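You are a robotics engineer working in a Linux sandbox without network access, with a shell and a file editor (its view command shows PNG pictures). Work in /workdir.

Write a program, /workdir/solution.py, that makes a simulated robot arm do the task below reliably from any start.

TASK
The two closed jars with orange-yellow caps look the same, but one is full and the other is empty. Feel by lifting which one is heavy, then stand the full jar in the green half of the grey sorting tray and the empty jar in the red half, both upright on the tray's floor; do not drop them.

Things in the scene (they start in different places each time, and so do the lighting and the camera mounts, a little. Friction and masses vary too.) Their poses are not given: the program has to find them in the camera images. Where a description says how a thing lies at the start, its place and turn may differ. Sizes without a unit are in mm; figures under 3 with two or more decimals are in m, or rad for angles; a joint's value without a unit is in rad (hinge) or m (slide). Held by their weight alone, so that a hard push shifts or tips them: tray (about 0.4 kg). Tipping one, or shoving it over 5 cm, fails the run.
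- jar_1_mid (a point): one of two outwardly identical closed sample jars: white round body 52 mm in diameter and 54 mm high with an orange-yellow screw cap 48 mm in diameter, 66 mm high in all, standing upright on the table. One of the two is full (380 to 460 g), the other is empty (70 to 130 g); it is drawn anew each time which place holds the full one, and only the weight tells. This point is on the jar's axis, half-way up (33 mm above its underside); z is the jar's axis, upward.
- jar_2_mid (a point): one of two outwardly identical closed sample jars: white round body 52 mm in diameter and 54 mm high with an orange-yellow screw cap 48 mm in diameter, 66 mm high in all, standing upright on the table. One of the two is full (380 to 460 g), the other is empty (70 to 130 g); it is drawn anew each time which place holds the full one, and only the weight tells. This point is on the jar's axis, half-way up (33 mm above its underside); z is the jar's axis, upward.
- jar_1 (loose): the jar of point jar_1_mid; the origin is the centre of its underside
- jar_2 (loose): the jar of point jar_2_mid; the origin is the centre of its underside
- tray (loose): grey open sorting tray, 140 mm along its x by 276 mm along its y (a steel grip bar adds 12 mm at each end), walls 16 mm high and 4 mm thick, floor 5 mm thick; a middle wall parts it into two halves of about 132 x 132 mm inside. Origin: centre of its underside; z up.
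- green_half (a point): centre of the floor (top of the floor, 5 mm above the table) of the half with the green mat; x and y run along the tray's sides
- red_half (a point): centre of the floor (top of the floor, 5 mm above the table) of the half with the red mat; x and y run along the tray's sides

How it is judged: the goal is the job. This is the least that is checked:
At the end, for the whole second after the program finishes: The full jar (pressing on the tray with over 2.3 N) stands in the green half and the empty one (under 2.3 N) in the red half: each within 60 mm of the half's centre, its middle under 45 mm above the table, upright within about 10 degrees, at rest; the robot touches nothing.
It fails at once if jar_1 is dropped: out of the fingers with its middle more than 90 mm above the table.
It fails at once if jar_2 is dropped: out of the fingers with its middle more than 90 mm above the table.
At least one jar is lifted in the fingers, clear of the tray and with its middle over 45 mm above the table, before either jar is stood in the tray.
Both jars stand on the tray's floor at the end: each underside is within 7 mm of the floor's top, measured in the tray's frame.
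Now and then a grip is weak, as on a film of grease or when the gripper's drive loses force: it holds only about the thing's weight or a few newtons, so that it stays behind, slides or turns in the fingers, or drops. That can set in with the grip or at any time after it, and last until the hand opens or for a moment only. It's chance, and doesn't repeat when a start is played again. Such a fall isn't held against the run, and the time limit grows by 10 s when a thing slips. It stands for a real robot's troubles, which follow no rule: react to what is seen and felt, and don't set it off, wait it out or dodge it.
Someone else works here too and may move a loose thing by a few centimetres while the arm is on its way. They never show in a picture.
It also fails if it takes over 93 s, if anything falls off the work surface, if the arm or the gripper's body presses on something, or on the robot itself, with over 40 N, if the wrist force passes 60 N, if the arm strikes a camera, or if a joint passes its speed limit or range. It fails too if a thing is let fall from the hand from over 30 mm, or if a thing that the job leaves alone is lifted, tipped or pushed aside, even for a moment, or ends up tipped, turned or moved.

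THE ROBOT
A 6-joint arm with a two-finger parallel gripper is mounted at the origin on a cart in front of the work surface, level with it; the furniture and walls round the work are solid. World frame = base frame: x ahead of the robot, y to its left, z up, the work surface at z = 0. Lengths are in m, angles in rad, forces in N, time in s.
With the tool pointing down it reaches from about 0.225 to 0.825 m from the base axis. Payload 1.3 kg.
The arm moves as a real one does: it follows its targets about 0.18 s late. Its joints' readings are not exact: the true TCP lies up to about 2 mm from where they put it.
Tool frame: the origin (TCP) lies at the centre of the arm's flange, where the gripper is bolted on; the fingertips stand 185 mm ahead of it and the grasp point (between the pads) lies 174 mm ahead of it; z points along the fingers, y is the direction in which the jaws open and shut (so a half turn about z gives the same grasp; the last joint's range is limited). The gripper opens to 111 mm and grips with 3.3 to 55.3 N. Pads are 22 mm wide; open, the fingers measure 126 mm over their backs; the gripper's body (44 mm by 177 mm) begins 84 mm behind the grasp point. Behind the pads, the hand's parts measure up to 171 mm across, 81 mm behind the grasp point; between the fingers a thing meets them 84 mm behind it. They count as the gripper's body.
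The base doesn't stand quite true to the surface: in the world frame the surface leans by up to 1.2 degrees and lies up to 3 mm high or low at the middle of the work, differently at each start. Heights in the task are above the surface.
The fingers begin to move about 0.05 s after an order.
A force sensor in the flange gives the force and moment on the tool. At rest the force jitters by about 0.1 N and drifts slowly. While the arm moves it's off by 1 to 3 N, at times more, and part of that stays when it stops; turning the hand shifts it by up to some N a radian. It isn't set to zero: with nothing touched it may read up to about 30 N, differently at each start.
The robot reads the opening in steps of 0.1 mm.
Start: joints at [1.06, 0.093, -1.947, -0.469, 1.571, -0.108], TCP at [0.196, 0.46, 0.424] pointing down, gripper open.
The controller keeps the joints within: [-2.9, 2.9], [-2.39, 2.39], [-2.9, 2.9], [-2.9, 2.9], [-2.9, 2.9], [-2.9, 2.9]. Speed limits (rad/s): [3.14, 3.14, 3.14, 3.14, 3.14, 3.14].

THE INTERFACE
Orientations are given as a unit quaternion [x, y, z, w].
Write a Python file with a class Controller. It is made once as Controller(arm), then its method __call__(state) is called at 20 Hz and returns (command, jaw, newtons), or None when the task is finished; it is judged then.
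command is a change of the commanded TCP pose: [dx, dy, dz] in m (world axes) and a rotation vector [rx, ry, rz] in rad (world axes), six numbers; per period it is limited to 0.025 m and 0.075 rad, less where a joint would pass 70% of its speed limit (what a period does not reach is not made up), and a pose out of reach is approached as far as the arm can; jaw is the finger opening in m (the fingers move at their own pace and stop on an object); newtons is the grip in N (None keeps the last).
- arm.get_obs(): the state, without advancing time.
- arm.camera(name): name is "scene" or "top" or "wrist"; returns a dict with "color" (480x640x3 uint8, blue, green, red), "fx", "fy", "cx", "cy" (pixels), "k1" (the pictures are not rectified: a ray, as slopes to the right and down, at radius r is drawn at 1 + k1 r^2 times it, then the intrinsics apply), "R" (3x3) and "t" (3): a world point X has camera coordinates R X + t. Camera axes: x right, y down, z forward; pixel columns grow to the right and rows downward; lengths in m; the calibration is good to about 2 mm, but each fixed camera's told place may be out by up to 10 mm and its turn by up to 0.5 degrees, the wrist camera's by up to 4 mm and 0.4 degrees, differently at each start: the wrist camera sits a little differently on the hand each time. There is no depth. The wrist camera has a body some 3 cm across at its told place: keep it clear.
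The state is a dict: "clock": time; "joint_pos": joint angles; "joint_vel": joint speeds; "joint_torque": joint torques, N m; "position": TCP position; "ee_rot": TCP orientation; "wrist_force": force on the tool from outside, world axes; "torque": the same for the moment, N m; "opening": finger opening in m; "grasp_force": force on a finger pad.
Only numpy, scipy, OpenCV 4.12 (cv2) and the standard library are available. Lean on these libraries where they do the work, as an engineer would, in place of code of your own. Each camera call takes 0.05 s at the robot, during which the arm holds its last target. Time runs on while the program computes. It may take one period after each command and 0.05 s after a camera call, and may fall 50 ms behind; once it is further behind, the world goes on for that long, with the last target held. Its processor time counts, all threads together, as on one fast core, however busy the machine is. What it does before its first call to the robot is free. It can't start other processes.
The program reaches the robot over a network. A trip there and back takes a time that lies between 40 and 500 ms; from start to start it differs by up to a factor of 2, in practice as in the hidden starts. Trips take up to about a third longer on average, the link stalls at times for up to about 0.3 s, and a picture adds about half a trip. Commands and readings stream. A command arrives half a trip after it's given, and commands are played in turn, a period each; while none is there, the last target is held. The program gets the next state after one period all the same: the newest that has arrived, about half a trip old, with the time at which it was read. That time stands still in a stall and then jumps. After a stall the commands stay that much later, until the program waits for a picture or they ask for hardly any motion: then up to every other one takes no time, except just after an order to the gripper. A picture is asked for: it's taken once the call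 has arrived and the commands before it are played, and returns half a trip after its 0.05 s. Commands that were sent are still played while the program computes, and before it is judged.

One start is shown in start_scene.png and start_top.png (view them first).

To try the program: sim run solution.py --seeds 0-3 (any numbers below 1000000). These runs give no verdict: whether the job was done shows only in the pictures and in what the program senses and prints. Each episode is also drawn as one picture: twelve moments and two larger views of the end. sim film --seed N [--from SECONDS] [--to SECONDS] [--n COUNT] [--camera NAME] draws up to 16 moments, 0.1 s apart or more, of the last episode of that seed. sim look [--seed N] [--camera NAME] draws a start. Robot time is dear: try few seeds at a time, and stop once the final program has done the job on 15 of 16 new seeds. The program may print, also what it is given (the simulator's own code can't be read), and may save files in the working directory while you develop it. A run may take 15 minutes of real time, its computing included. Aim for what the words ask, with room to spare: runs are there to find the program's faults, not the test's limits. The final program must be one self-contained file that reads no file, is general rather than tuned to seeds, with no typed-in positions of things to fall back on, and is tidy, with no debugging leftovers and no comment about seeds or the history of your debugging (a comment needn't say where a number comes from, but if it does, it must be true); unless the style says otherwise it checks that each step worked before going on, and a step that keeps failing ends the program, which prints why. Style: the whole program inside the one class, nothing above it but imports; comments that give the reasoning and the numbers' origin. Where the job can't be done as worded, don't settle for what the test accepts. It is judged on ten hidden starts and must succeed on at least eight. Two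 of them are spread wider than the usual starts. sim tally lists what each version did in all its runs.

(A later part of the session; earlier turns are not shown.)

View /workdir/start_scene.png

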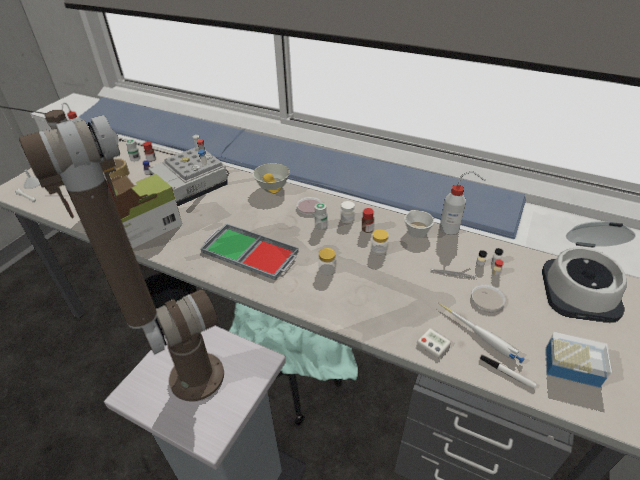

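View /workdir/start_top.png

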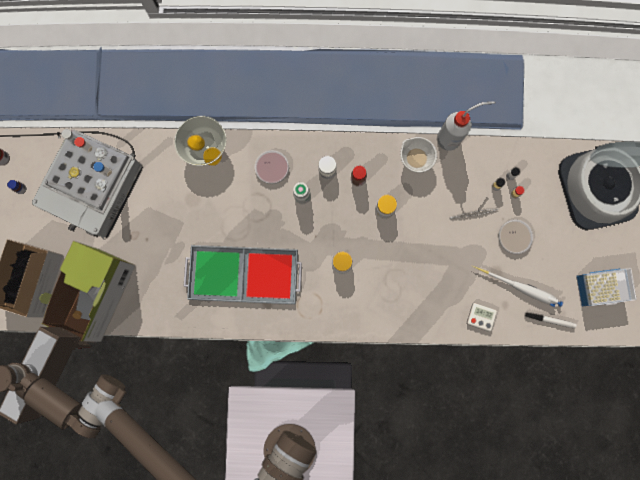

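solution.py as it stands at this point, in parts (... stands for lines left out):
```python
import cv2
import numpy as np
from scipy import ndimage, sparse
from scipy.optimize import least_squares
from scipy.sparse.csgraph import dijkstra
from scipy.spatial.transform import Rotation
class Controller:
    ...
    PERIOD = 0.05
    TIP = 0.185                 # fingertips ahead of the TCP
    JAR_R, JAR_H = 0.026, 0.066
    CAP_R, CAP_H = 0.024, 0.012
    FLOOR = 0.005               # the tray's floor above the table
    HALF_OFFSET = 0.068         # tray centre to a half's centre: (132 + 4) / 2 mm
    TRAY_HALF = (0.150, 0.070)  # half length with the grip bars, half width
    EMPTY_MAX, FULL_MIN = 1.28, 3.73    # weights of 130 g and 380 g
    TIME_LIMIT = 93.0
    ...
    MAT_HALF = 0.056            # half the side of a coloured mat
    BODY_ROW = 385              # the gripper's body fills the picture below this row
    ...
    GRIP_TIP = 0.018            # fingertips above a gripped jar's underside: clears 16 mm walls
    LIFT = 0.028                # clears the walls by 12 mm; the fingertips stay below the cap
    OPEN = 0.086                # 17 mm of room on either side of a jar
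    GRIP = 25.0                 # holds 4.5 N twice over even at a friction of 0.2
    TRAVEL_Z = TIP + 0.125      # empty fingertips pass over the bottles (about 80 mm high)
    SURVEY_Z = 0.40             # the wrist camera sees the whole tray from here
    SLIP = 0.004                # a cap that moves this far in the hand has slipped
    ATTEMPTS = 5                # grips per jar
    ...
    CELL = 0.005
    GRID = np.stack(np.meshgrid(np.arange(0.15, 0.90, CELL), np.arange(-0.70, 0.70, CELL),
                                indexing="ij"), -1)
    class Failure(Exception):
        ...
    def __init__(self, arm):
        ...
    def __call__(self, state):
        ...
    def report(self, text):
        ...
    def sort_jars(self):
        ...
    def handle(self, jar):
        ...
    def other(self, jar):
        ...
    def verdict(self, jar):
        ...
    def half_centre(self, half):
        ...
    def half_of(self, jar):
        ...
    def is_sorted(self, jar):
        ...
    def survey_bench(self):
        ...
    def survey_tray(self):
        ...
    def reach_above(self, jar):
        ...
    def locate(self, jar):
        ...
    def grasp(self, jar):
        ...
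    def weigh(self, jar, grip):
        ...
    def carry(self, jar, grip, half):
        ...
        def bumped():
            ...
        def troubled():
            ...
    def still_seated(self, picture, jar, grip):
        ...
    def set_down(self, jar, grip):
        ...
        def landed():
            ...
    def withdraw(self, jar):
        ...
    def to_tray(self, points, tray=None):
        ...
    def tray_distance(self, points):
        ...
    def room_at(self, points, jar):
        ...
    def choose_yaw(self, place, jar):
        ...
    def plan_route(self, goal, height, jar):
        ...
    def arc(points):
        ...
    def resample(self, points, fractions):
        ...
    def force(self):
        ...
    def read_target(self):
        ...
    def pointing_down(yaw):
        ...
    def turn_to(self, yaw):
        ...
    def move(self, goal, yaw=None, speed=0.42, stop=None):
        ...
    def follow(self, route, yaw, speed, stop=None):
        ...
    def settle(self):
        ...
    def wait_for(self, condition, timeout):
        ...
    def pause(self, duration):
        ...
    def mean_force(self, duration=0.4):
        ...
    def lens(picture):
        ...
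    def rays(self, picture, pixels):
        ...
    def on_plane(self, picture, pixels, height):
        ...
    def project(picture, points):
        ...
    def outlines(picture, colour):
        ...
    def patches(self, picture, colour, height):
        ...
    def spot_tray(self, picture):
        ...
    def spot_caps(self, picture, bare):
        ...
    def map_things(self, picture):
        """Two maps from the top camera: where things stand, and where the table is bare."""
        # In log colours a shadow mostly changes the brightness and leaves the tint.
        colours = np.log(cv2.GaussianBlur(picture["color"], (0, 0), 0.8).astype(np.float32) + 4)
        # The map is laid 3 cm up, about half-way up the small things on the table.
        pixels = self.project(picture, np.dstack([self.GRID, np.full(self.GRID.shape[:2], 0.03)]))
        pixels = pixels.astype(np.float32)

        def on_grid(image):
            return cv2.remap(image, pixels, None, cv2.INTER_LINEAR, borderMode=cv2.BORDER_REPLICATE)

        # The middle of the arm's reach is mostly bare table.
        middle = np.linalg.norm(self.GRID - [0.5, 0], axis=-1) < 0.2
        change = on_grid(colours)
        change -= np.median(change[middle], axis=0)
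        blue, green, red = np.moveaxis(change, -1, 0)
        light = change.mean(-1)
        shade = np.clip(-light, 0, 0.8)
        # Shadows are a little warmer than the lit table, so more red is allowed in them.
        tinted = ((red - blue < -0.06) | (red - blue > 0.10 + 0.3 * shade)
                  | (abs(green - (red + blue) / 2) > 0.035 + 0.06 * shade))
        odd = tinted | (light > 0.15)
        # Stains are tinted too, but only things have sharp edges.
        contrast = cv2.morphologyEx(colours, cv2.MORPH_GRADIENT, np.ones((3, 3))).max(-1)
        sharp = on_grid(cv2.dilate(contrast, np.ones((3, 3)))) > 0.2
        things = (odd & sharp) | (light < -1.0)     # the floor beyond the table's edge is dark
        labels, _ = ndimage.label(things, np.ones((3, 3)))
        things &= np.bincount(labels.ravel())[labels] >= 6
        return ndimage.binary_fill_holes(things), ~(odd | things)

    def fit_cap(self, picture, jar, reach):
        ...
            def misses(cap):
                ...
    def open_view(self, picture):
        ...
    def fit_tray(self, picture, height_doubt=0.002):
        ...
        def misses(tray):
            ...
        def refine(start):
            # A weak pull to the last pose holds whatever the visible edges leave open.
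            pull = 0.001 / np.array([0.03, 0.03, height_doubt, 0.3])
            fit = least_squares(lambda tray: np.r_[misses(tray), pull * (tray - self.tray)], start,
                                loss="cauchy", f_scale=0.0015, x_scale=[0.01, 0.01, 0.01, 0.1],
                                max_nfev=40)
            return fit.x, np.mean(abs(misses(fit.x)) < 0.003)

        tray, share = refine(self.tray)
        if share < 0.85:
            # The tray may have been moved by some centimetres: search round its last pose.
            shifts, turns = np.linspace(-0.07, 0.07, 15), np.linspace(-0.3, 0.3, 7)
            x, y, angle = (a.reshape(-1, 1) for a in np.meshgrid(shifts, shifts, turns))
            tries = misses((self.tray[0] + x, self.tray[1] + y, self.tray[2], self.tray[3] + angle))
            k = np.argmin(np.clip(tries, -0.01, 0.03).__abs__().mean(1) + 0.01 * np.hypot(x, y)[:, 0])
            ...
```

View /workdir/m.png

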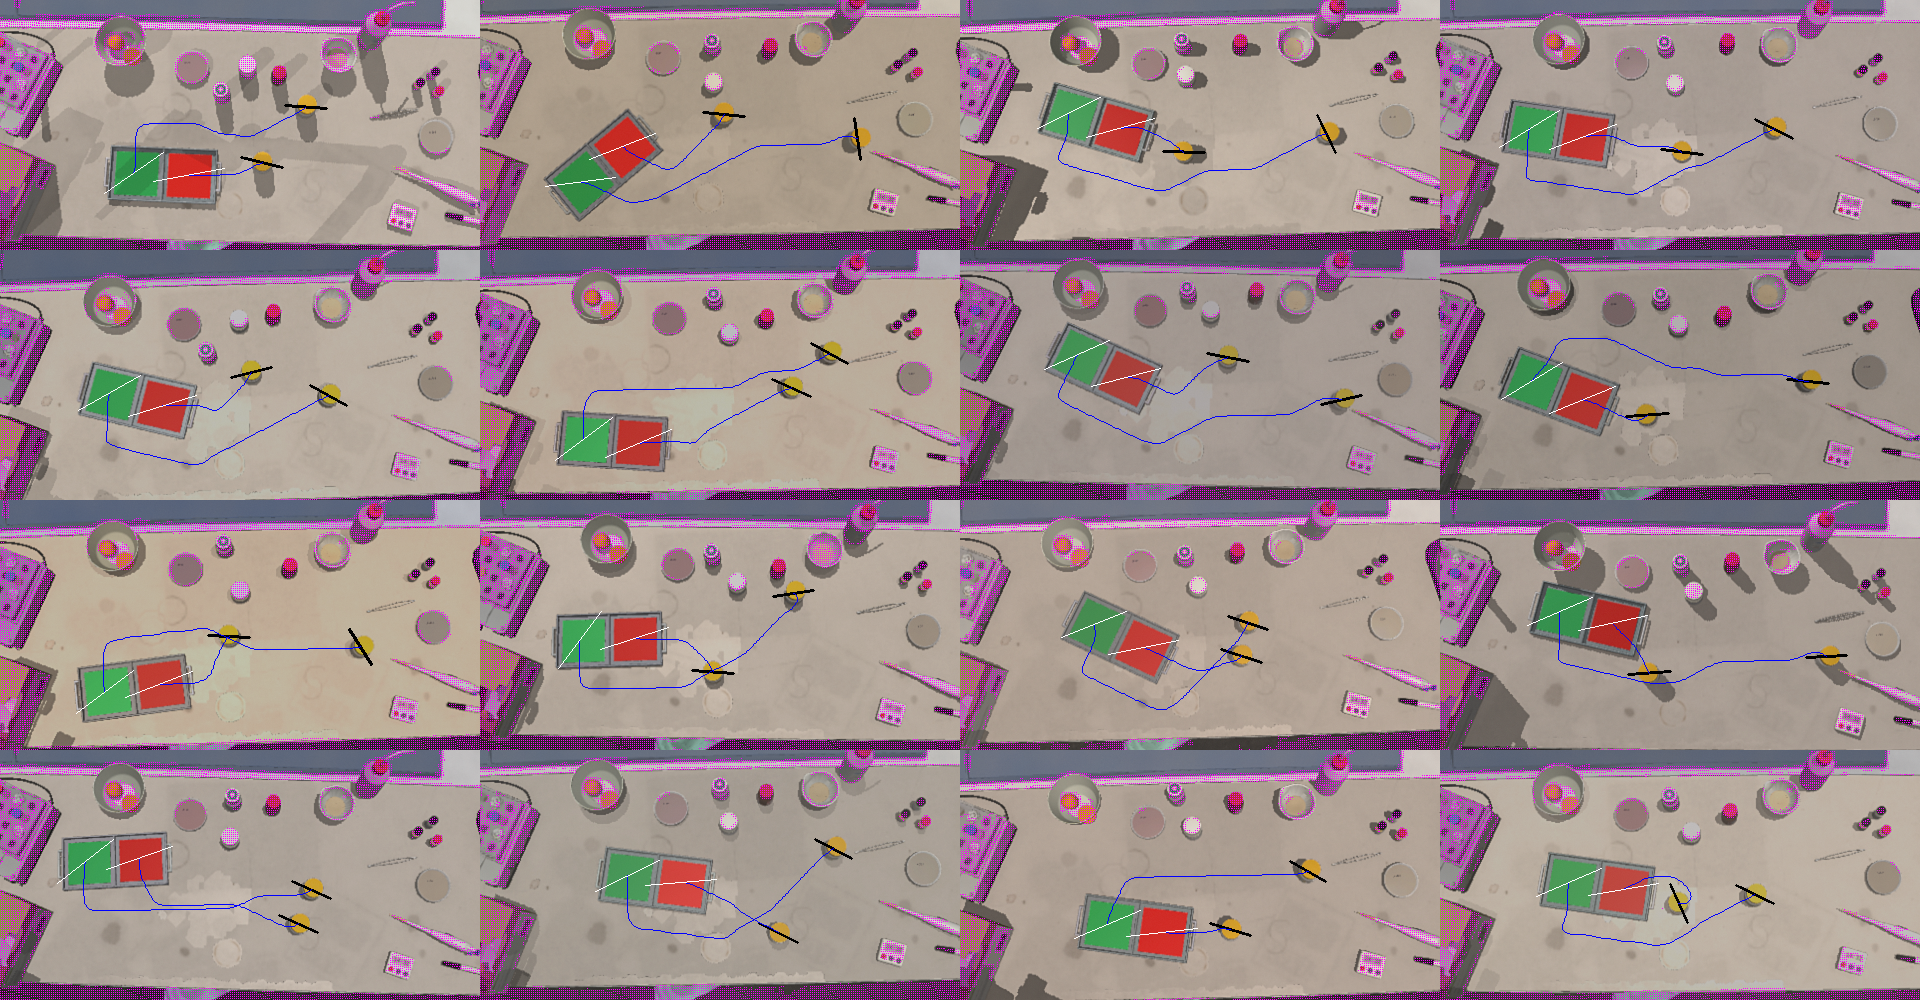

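```bash
cd /workdir; python3 - <<'E'
s=open('solution.py').read()
s=s.replace("""np.ones((3, 3)))) > 0.2
""","""np.ones((3, 3)))) > 0.16
""")
s=s.replace("return ndimage.binary_fill_holes(things), ~(odd | things)","return ndimage.binary_fill_holes(things), (abs(light) < 0.15) & ~sharp")
s=s.replace("np.clip(tries, -0.01, 0.03).__abs__().mean(1)","abs(np.clip(tries, -0.01, 0.03)).mean(1)")
open('solution.py','w').write(s)
E
python3 off.py | head -16
cat > tail.py <<'E'

import pickle,os,time
_B=Controller
class _Arm:
    def __init__(s,a,c): s.a=a;s.c=c
    def camera(s,n):
        p=s.a.camera(n);c=s.c
        c.pics.append(dict(name=n,pic=p,state=c.state,target=c.target,rot=c.rotation,tray=None if c.tray is None else c.tray.copy(),caps=[j['cap'].copy() for j in c.jars]));return p
class Controller(_B):
    def __init__(s,arm):
        s.pics=[];s.log=[];super().__init__(_Arm(arm,s))
    def __call__(s,st):
        r=super().__call__(st);s.log.append((st,s.target,s.jaw))
        if r is None or (st['clock']>91 and not hasattr(s,'dumped')):
            s.dumped=1
            f='d/run_%d.pkl'%(time.time()*1000%1e9);pickle.dump((s.log,s.pics),open(f,'wb'));print(f)
        return r
    def fit_tray(s,p,**k):
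        r=super().fit_tray(p,**k)
        if VERB: s.report(f'   tray {r} {s.tray.round(4)}')
        return r
    def fit_cap(s,p,j,reach):
        r=super().fit_cap(p,j,reach)
        if VERB: s.report(f'   cap {None if r is None else r.round(4)} tcp {s.target.round(4)}')
        return r
    def set_down(s,j,g):
        t=s.target[2]-g['drop']-g['shift'][2]
        yield from super().set_down(j,g)
        s.report(f'   touch {1000*(s.target[2]-t):+.1f} mm  shift {(g["shift"]*1000).round(1)}')
E
cat > go.sh <<'E'
(cat solution.py; echo "VERB=${2:-0}"; cat tail.py) > dbg.py; sim run dbg.py --seeds $1
E
sh go.sh 1 1
```

View /workdir/m.png

```text
0.036 [[0.56, 0.77], [0.75, 0.57], [1.74, 0.04]]
0.035 [[0.45, 0.77], [0.47, 0.79], [1.52, 0.44], [1.57, 0.1]]
0.033 [[0.54, 0.78], [0.55, 0.79], [1.58, 0.19]]
0.033 [[0.4, 0.96], [0.46, 0.97], [1.64, 0.12]]
0.033 [[0.32, 0.97], [0.38, 0.97], [1.65, 0.1]]
0.034 [[0.44, 0.93], [0.53, 0.89], [1.73, 0.08]]
0.035 [[0.56, 0.9], [0.64, 0.82]]
0.034 [[0.33, 0.99], [0.39, 0.9], [1.59, 0.12]]
0.035 [[0.34, 0.99], [0.39, 0.95], [1.64, 0.11]]
0.033 [[0.5, 0.89], [0.66, 0.65], [1.82, 0.02]]
0.033 [[0.44, 0.9], [0.52, 0.9], [1.5, 0.32]]
0.034 [[0.58, 0.69], [0.67, 0.66], [1.68, 0.06]]
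0.034 [[0.41, 0.95], [0.42, 0.94], [1.7, 0.09]]
0.033 [[0.33, 0.99], [0.39, 0.92], [1.66, 0.17]]
0.034 [[0.33, 0.93], [0.45, 0.85], [1.45, 0.32]]
0.033 [[0.47, 0.9], [0.47, 0.96]]
seed 1: ran (51.19 s)
  peaks (forces smoothed over 0.04 s; joint_speed as a share of its limit): {'wrist_N': 8.09, 'joint_speed': 0.32}
  printed:
      3.8 s     tray True [0.443  0.2266 0.0047 2.2723]
      6.3 s     cap [ 0.5641 -0.0777  0.0604] tcp [ 0.5584 -0.07    0.31  ]
      8.0 s     cap [ 0.5646 -0.0779  0.0622] tcp [ 0.5641 -0.0777  0.2594]
     11.2 s     cap [ 0.566  -0.0753  0.064 ] tcp [ 0.5646 -0.0779  0.1992]
     13.4 s     cap [ 0.566  -0.0751  0.0919] tcp [ 0.5646 -0.0779  0.2272]
     13.4 s  the jar weighs 0.73 N: red
     15.6 s     tray True [0.4444 0.2249 0.0086 2.2619]
     15.6 s     cap [0.5461 0.0568 0.0927] tcp [0.5461 0.0542 0.2282]
     17.5 s     tray True [0.4441 0.2256 0.0078 2.274 ]
     17.5 s     cap [0.4884 0.1755 0.094 ] tcp [0.4878 0.1725 0.229 ]
     22.9 s     touch -7.0 mm  shift [0.3 0.2 0.3]
     24.6 s     cap [0.49   0.1765 0.0691] tcp [0.4878 0.1725 0.31  ]
     24.6 s     tray True [0.4437 0.226  0.0077 2.2723]
     24.6 s  the jar stands in the red half
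     28.4 s     cap [ 0.5024 -0.4105  0.0621] tcp [ 0.4918 -0.3996  0.31  ]
     31.9 s     cap [ 0.4979 -0.4105  0.0633] tcp [ 0.5024 -0.4105  0.2611]
     35.0 s     cap [ 0.4989 -0.4081  0.0653] tcp [ 0.4979 -0.4105  0.2003]
     37.3 s     cap [ 0.4988 -0.4079  0.093 ] tcp [ 0.4979 -0.4105  0.2283]
     37.3 s  the jar weighs 4.33 N: green
     41.6 s     tray True [0.444  0.227  0.0075 2.2725]
     41.6 s     cap [0.3459 0.1652 0.0964] tcp [0.3453 0.1623 0.2311]
     43.7 s     tray True [0.4451 0.226  0.0053 2.275 ]
     43.7 s     cap [0.4004 0.2822 0.0969] tcp [0.4001 0.2789 0.2317]
     47.8 s     touch -0.5 mm  shift [0.2 0.  0.3]
     49.2 s     cap [0.4026 0.2833 0.0684] tcp [0.4003 0.2794 0.31  ]
     49.2 s     tray True [0.4446 0.2263 0.0045 2.2739]
     49.2 s     cap [0.491  0.1773 0.0679] tcp [0.4003 0.2794 0.31  ]
     49.2 s  the jar stands in the green half
     49.2 s  done: the full jar is in the green half, the empty one in the red
    d/run_214510314.pkl
seed 1 drawn, picture: /workdir/pics/film_2_1.png
1 run
```

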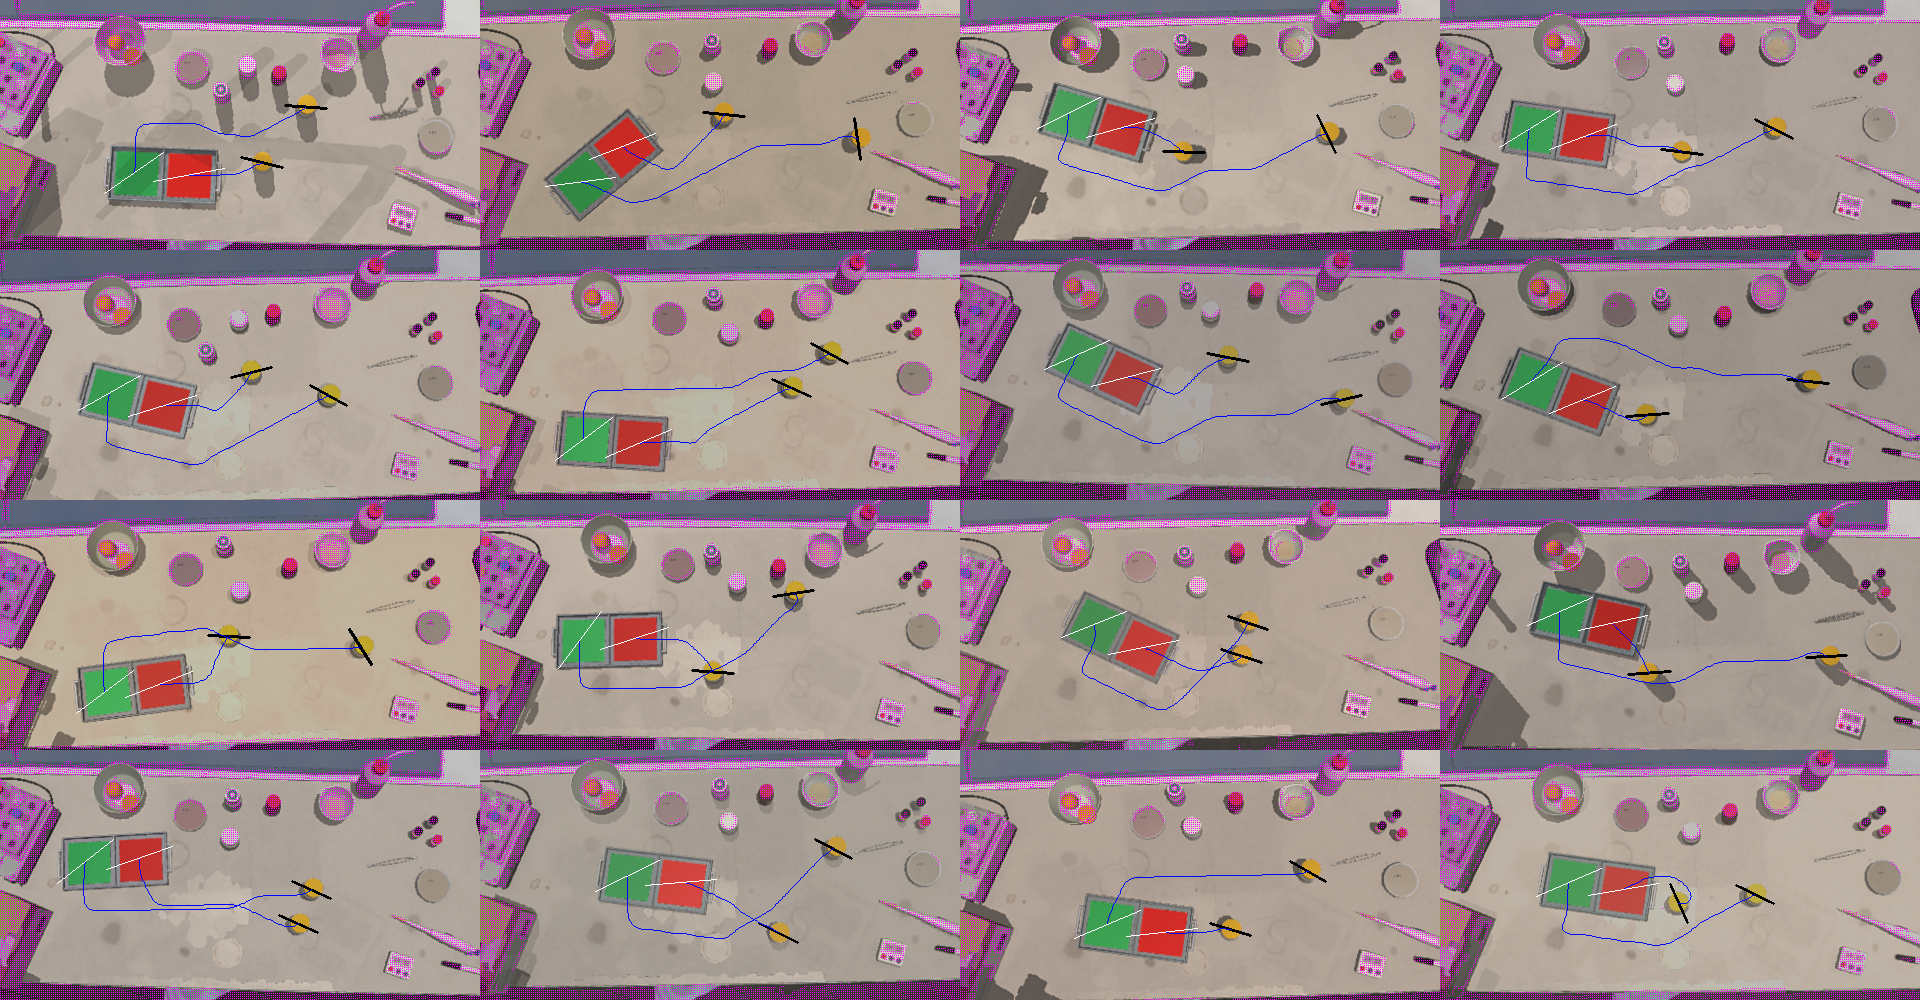

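View /workdir/pics/film_2_1.png

```bash
cd /workdir; cat > show.py <<'E'
import sys,pickle,numpy as np,cv2
np.set_printoptions(precision=2,suppress=True,linewidth=170)
log,pics=pickle.load(open(sys.argv[1],'rb'))
a=list(map(float,sys.argv[2:]))
for t0,t1 in zip(a[::2],a[1::2]):
  for s,p,j in [l for l in log if t0<=l[0]['clock']<=t1][::2]: print('%.2f'%s['clock'],p*1000,(s['position']-p)*1000,s['wrist_force'],'%.1f %.1f'%(s['opening']*1000,s['grasp_force']),j)
  print()
ims=[]
for p in pics[1:]:
    v=p['pic']['color'].copy();cv2.putText(v,'%.1f'%p['state']['clock'],(5,30),0,1,(0,255,255),2);ims.append(cv2.resize(v,(400,300)))
while len(ims)%5: ims.append(ims[0]*0)
cv2.imwrite('m.png',np.vstack([np.hstack(ims[i:i+5]) for i in range(0,len(ims),5)]))
E
python3 show.py d/run_214510314.pkl 9 13.2 18 23.5 44.5 48
```

View /workdir/m.png

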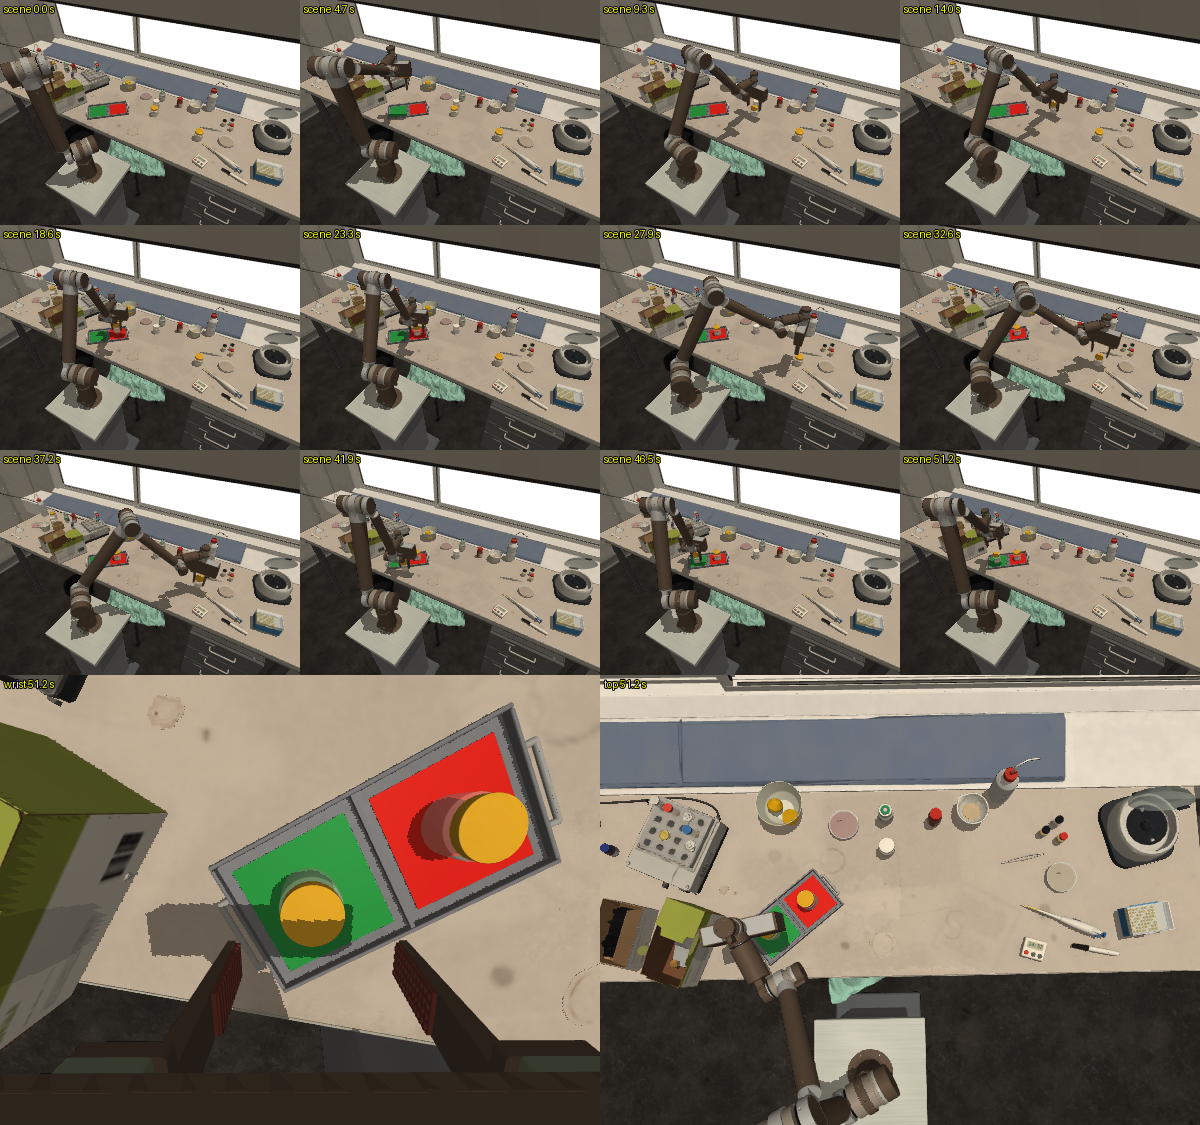

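```text
9.02 [564.45 -77.81 218.57] [-0.45  0.11 40.71] [-3.78 -4.42 -2.26] 86.1 0.0 0.086
9.10 [564.53 -77.83 209.97] [-0.39  0.08 46.68] [-3.88 -4.67 -1.93] 86.1 0.0 0.086
9.25 [564.61 -77.85 201.38] [-0.51  0.1  44.99] [-3.12 -3.66 -1.79] 86.1 0.0 0.086
9.35 [564.63 -77.86 199.23] [-0.46  0.1  39.01] [-4.1  -4.59 -2.03] 86.1 0.0 0.086
9.44 [564.63 -77.86 199.23] [-0.36  0.07 31.33] [-3.92 -4.07 -1.38] 86.1 0.0 0.086
9.49 [564.63 -77.86 199.23] [-0.32  0.08 27.1 ] [-3.86 -3.43 -2.99] 86.1 0.0 0.086
9.56 [564.63 -77.86 199.23] [-0.26  0.03 21.43] [-3.13 -3.57 -1.71] 86.1 0.0 0.086
9.72 [564.63 -77.86 199.23] [-0.19  0.    8.09] [-3.73 -4.14 -2.05] 86.1 0.0 0.086
9.82 [564.63 -77.86 199.23] [-0.31  0.04  2.74] [-3.48 -4.09 -2.1 ] 86.1 0.0 0.086
9.93 [564.63 -77.86 199.23] [-0.12  0.    1.06] [-3.71 -3.74 -2.53] 86.1 0.0 0.086
10.03 [564.63 -77.86 199.23] [-0.1  -0.01  0.63] [-3.97 -4.25 -2.63] 86.1 0.0 0.086
10.12 [564.63 -77.86 199.23] [-0.1   0.01  0.46] [-3.76 -4.05 -1.95] 86.1 0.0 0.086
10.25 [564.63 -77.86 199.23] [-0.12 -0.    0.33] [-3.5  -4.43 -2.41] 86.1 0.0 0.086
10.31 [564.63 -77.86 199.23] [-0.13  0.    0.28] [-3.6  -4.21 -2.45] 86.1 0.0 0.0
10.43 [564.63 -77.86 199.23] [-0.14  0.02  0.22] [-3.4  -4.22 -1.84] 86.1 0.0 0.0
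10.53 [564.63 -77.86 199.23] [-0.16  0.01  0.18] [-3.83 -4.17 -2.2 ] 86.1 0.0 0.0
10.62 [564.63 -77.86 199.23] [-0.15 -0.    0.17] [-3.39 -4.21 -2.32] 86.1 0.0 0.0
10.73 [564.63 -77.86 199.23] [-0.1   0.36  0.15] [-3.36 -4.29 -2.24] 84.9 0.0 0.0
10.83 [564.63 -77.86 199.23] [-0.09  0.49  0.16] [-3.24 -4.49 -2.48] 72.5 0.0 0.0
10.94 [564.63 -77.86 199.23] [-0.09  0.53  0.14] [-3.26 -3.48 -1.44] 55.7 0.0 0.0
11.04 [564.63 -77.86 199.23] [-0.13  0.37  0.13] [-3.6 -4.  -2.2] 50.9 25.0 0.0
11.13 [564.63 -77.86 199.23] [-0.15  0.29  0.12] [-3.51 -3.86 -1.99] 50.9 25.0 0.0
11.78 [564.63 -77.86 203.43] [-0.09  0.55 -4.05] [-3.39 -4.71 -2.51] 50.9 25.0 0.0
11.88 [564.63 -77.86 209.03] [-0.08  0.56 -9.65] [-3.4  -4.62 -2.29] 50.9 25.0 0.0
11.98 [564.63 -77.86 214.63] [ -0.08   0.57 -15.25] [-3.28 -4.7  -2.45] 50.9 25.0 0.0
12.08 [564.63 -77.86 220.23] [ -0.08   0.56 -20.85] [-3.35 -4.93 -2.31] 50.9 25.0 0.0
12.18 [564.63 -77.86 225.83] [ -0.08   0.56 -26.44] [-3.47 -4.74 -2.36] 50.9 25.0 0.0
12.27 [564.63 -77.86 227.23] [ -0.12   0.58 -27.87] [-2.68 -4.08 -2.02] 50.9 25.0 0.0
12.37 [564.63 -77.86 227.23] [ -0.95   0.87 -26.14] [-4.14 -4.26 -4.46] 50.9 25.0 0.0
12.45 [564.63 -77.86 227.23] [ -1.11   0.89 -20.88] [-3.22 -4.   -2.58] 50.9 25.0 0.0
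12.57 [564.63 -77.86 227.23] [ -1.87   1.05 -15.02] [-3.57 -3.71 -2.85] 50.9 25.0 0.0
12.68 [564.63 -77.86 227.23] [-1.35  0.95 -7.37] [-3.98 -4.32 -2.63] 50.9 25.0 0.0
12.78 [564.63 -77.86 227.23] [-0.71  0.82 -2.82] [-3.94 -4.15 -2.9 ] 50.9 25.0 0.0
12.88 [564.63 -77.86 227.23] [-0.57  0.73 -1.21] [-3.4 -3.8 -3.6] 50.9 25.0 0.0
12.92 [564.63 -77.86 227.23] [-0.52  0.75 -0.9 ] [-3.49 -3.93 -3.19] 50.9 25.0 0.0
13.00 [564.63 -77.86 227.23] [-0.4   0.66 -0.51] [-3.39 -4.74 -3.29] 50.9 25.0 0.0
13.17 [564.63 -77.86 227.23] [-0.22  0.64 -0.15] [-3.79 -3.91 -3.11] 50.9 25.0 0.0

18.07 [487.78 172.5  223.  ] [-0.04  0.16  6.12] [-2.13 -4.19 -2.93] 50.9 25.0 0.0
18.15 [487.78 172.5  215.02] [-0.03  0.11 14.1 ] [-2.07 -4.67 -3.34] 50.9 25.0 0.0
18.28 [487.78 172.5  213.03] [-0.03  0.12 16.09] [-2.04 -4.87 -2.65] 50.9 25.0 0.0
18.38 [487.78 172.5  213.03] [-0.04  0.13 16.09] [-2.28 -4.36 -2.91] 50.9 25.0 0.0
18.44 [487.78 172.5  213.03] [-0.07  0.1  16.18] [-2.5  -4.65 -2.77] 50.9 25.0 0.0
18.54 [487.78 172.5  213.03] [-0.03  0.17 16.84] [-2.75 -4.96 -1.77] 50.9 25.0 0.0
18.70 [487.78 172.5  213.03] [-0.36  0.13  6.8 ] [-2.17 -4.96 -3.35] 50.9 25.0 0.0
18.79 [487.78 172.5  213.03] [-0.28  0.41  3.68] [-2.4  -4.57 -3.2 ] 50.9 25.0 0.0
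18.88 [487.78 172.5  213.03] [-0.22  0.5   1.96] [-2.11 -5.24 -2.84] 50.9 25.0 0.0
18.97 [487.78 172.5  213.03] [-0.17  0.52  1.18] [-2.01 -5.31 -3.09] 50.9 25.0 0.0
19.11 [487.78 172.5  213.03] [-0.16  0.52  0.53] [-2.38 -5.59 -3.26] 50.9 25.0 0.0
19.19 [487.78 172.5  213.03] [-0.16  0.54  0.36] [-2.11 -5.13 -3.  ] 50.9 25.0 0.0
19.27 [487.78 172.5  212.44] [-0.16  0.52  0.85] [-2.22 -5.54 -3.06] 50.9 25.0 0.0
19.39 [487.78 172.5  211.84] [-0.16  0.52  1.36] [-1.73 -5.24 -3.28] 50.9 25.0 0.0
19.46 [487.78 172.5  211.25] [-0.17  0.53  1.94] [-1.65 -5.22 -3.09] 50.9 25.0 0.0
19.59 [487.78 172.5  210.66] [-0.17  0.54  2.51] [-1.93 -5.53 -3.16] 50.9 25.0 0.0
19.68 [487.78 172.5  210.07] [-0.16  0.53  3.03] [-2.48 -5.44 -3.18] 50.9 25.0 0.0
19.81 [487.78 172.5  209.48] [-0.17  0.53  3.2 ] [-2.07 -5.84 -3.09] 50.9 25.0 0.0
19.88 [487.78 172.5  208.89] [-0.18  0.53  3.39] [-2.01 -5.36 -3.39] 50.9 25.0 0.0
19.98 [487.78 172.5  208.29] [-0.18  0.52  3.41] [-2.44 -4.92 -3.05] 50.9 25.0 0.0
20.11 [487.78 172.5  207.7 ] [-0.18  0.52  3.28] [-2.28 -4.81 -3.46] 50.9 25.0 0.0
20.21 [487.78 172.5  207.11] [-0.18  0.51  3.28] [-2.39 -4.78 -3.06] 50.9 25.0 0.0
20.22 [487.78 172.5  206.52] [-0.18  0.52  3.81] [-2.57 -4.5  -3.08] 50.9 25.0 0.0
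20.40 [487.78 172.5  205.93] [-0.18  0.52  3.33] [-2.41 -4.92 -3.62] 50.9 25.0 0.0
20.48 [487.78 172.5  205.33] [-0.18  0.53  3.43] [-2.02 -4.96 -3.69] 50.9 25.0 0.0
20.61 [487.78 172.5  204.74] [-0.17  0.52  3.29] [-2.2  -5.42 -3.12] 50.9 25.0 0.0
20.67 [487.78 172.5  204.15] [-0.18  0.52  3.54] [-1.97 -5.31 -3.05] 50.9 25.0 0.0
20.79 [487.78 172.5  203.56] [-0.17  0.52  3.42] [-2.41 -4.96 -2.31] 50.9 25.0 0.0
20.88 [487.78 172.5  202.97] [-0.17  0.53  3.48] [-2.54 -5.45 -3.33] 50.9 25.0 0.0
20.98 [487.78 172.5  202.38] [-0.18  0.53  3.49] [-2.14 -4.92 -2.88] 50.9 25.0 0.0
21.06 [487.78 172.5  201.78] [-0.18  0.51  3.64] [-2.28 -5.18 -2.77] 50.9 25.0 0.0
21.19 [487.78 172.5  201.78] [-0.19  0.52  2.86] [-1.68 -4.93 -3.29] 50.9 25.0 0.0
21.31 [487.78 172.5  201.78] [-0.08  0.56  2.61] [-2.17 -4.85 -1.88] 50.9 25.0 0.0
21.35 [487.78 172.5  201.78] [-0.01  0.57  2.59] [-2.65 -4.73 -1.36] 50.9 25.0 0.0
21.50 [487.78 172.5  201.78] [0.25 0.65 2.54] [-3.41 -4.87  1.8 ] 50.9 25.0 0.0
21.61 [487.78 172.5  201.78] [0.45 0.7  2.5 ] [-3.24 -5.26  4.29] 50.9 25.0 0.0
21.70 [487.78 172.5  201.78] [0.53 0.73 2.49] [-3.38 -5.32  4.99] 50.9 25.0 0.0
21.80 [487.78 172.5  201.78] [0.55 0.74 2.48] [-3.25 -5.02  5.18] 50.9 25.0 0.0
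21.89 [487.78 172.5  201.78] [0.56 0.73 2.47] [-3.32 -5.07  4.85] 50.9 25.0 0.0
21.98 [487.78 172.5  201.78] [0.56 0.74 2.49] [-3.44 -4.96  5.02] 50.9 25.0 0.0
22.02 [487.78 172.5  201.78] [0.57 0.75 2.49] [-3.42 -4.92  4.82] 50.9 25.0 0.0
22.17 [487.78 172.5  201.78] [0.57 0.74 2.48] [-3.03 -5.01  5.19] 50.9 25.0 0.0
22.30 [487.78 172.5  201.78] [0.57 0.75 2.48] [-3.19 -4.92  5.17] 50.9 25.0 0.0
22.41 [487.78 172.5  201.78] [0.57 0.74 2.48] [-3.36 -4.85  5.02] 50.9 25.0 0.086
22.50 [487.78 172.5  201.78] [0.58 0.74 2.48] [-3.34 -4.92  5.14] 50.9 25.0 0.086
22.60 [487.78 172.5  201.78] [0.57 0.75 2.49] [-3.35 -4.8   5.25] 50.9 25.0 0.086
22.67 [487.78 172.5  201.78] [0.57 0.75 2.48] [-3.09 -5.05  4.93] 50.9 25.0 0.086
22.80 [487.78 172.5  201.78] [-0.66  0.35 -0.78] [-2.76 -4.71 -2.68] 61.8 0.0 0.086
22.90 [487.78 172.5  204.24] [-0.56  0.36 -3.12] [-1.73 -4.66 -2.13] 77.1 0.0 0.086
22.97 [487.78 172.5  216.54] [ -0.51   0.44 -15.22] [-2.19 -4.2  -1.96] 83.8 0.0 0.086
23.06 [487.78 172.5  236.22] [ -0.61   0.36 -35.2 ] [-2.84 -4.3  -2.52] 85.7 0.0 0.086
23.20 [487.78 172.5  255.89] [ -0.6    0.39 -54.82] [-2.12 -4.37 -2.53] 85.9 0.0 0.086
23.30 [487.78 172.5  275.57] [ -0.52   0.38 -74.38] [-1.9  -4.49 -1.8 ] 86.1 0.0 0.086
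23.39 [487.78 172.5  295.24] [ -0.87   0.35 -95.07] [-1.84 -4.53 -2.93] 86.1 0.0 0.086
23.50 [487.78 172.5  307.54] [ -2.04  -0.01 -99.8 ] [-2.07 -5.29 -3.47] 86.1 0.0 0.086

44.51 [400.07 278.92 211.9 ] [-0.43  0.71 19.91] [-2.64 -4.54 -6.39] 51.1 25.0 0.0
44.59 [400.07 278.92 210.1 ] [-0.45  0.74 21.7 ] [-2.4  -4.84 -6.62] 51.1 25.0 0.0
44.69 [400.07 278.92 210.1 ] [-0.31  0.82 21.27] [-2.68 -4.62 -6.83] 51.1 25.0 0.0
44.83 [400.07 278.92 210.1 ] [ 0.47  1.24 16.29] [-2.42 -5.23 -6.64] 51.1 25.0 0.0
44.92 [400.07 278.92 210.1 ] [ 1.41  1.73 11.37] [-3.08 -4.92 -7.05] 51.1 25.0 0.0
45.02 [400.07 278.92 210.1 ] [1.48 1.7  6.33] [-2.06 -4.76 -6.79] 51.1 25.0 0.0
45.12 [400.07 278.92 210.1 ] [0.86 0.95 2.32] [-3.21 -4.63 -7.04] 51.1 25.0 0.0
45.21 [400.07 278.92 210.1 ] [0.63 0.75 1.3 ] [-2.88 -4.6  -6.17] 51.1 25.0 0.0
45.32 [400.07 278.92 210.1 ] [0.35 0.54 0.7 ] [-2.32 -4.65 -6.53] 51.1 25.0 0.0
45.39 [400.07 278.92 210.1 ] [0.21 0.45 0.51] [-2.01 -4.46 -6.26] 51.1 25.0 0.0
45.47 [400.07 278.92 209.8 ] [0.12 0.41 0.7 ] [-2.14 -4.37 -6.13] 51.1 25.0 0.0
45.63 [400.07 278.92 209.22] [0.   0.34 1.14] [-2.4  -4.54 -6.82] 51.1 25.0 0.0
45.73 [400.07 278.92 208.63] [-0.03  0.32  1.68] [-2.61 -4.91 -6.77] 51.1 25.0 0.0
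45.83 [400.07 278.92 208.04] [-0.06  0.31  2.22] [-2.34 -4.99 -6.78] 51.1 25.0 0.0
45.92 [400.07 278.92 207.46] [-0.06  0.29  2.79] [-2.26 -4.95 -6.48] 51.1 25.0 0.0
46.00 [400.07 278.92 206.87] [-0.06  0.31  3.25] [-2.77 -4.71 -6.4 ] 51.1 25.0 0.0
46.13 [400.07 278.92 206.28] [-0.07  0.3   3.24] [-3.02 -4.31 -6.78] 51.1 25.0 0.0
46.18 [400.07 278.92 205.7 ] [-0.08  0.29  3.56] [-2.88 -5.11 -6.84] 51.1 25.0 0.0
46.33 [400.07 278.92 205.11] [-0.08  0.3   3.33] [-3.4  -4.45 -6.16] 51.1 25.0 0.0
46.42 [400.07 278.92 204.52] [-0.07  0.3   3.38] [-2.71 -4.18 -6.41] 51.1 25.0 0.0
46.53 [400.07 278.92 203.94] [-0.08  0.3   3.38] [-2.87 -4.66 -6.29] 51.1 25.0 0.0
46.63 [400.07 278.92 203.35] [-0.07  0.29  3.44] [-3.08 -5.15 -6.75] 51.1 25.0 0.0
46.72 [400.07 278.92 202.76] [-0.07  0.3   3.55] [-2.64 -5.02 -6.61] 51.1 25.0 0.0
46.82 [400.07 278.92 202.18] [-0.07  0.3   3.57] [-2.41 -4.93 -6.24] 51.1 25.0 0.0
46.92 [400.07 278.92 201.59] [0.05 0.38 3.96] [-2.2  -4.73 -4.68] 51.1 25.0 0.0
47.02 [400.17 279.14 203.38] [0.1  0.23 2.09] [-3.39 -5.16 -2.49] 51.1 25.0 0.0
47.13 [400.28 279.37 205.47] [ 0.18  0.11 -0.05] [-3.81 -5.06 -0.5 ] 51.1 25.0 0.086
47.23 [400.28 279.37 205.47] [ 0.36  0.21 -0.08] [-4.32 -5.45  1.95] 51.1 25.0 0.086
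47.33 [400.28 279.37 205.47] [ 0.57  0.32 -0.14] [-4.7  -5.67  4.72] 51.1 25.0 0.086
47.42 [400.28 279.37 205.47] [ 0.71  0.4  -0.17] [-4.45 -6.25  6.58] 51.1 25.0 0.086
47.49 [400.28 279.37 205.47] [ 0.74  0.43 -0.17] [-4.45 -5.85  6.63] 51.1 25.0 0.086
47.57 [400.28 279.37 205.47] [ 0.59  0.28 -1.44] [-0.93 -4.46 -1.72] 53.6 0.0 0.086
47.72 [400.28 279.37 205.47] [-0.2  -0.2  -3.33] [-2.28 -4.04 -2.27] 74.7 0.0 0.086
47.80 [400.28 279.37 212.6 ] [ -0.09  -0.1  -10.33] [-1.9  -4.07 -1.63] 83.8 0.0 0.086
47.93 [400.28 279.37 229.23] [ -0.26  -0.21 -26.17] [-1.94 -4.95 -2.04] 85.9 0.0 0.086
```

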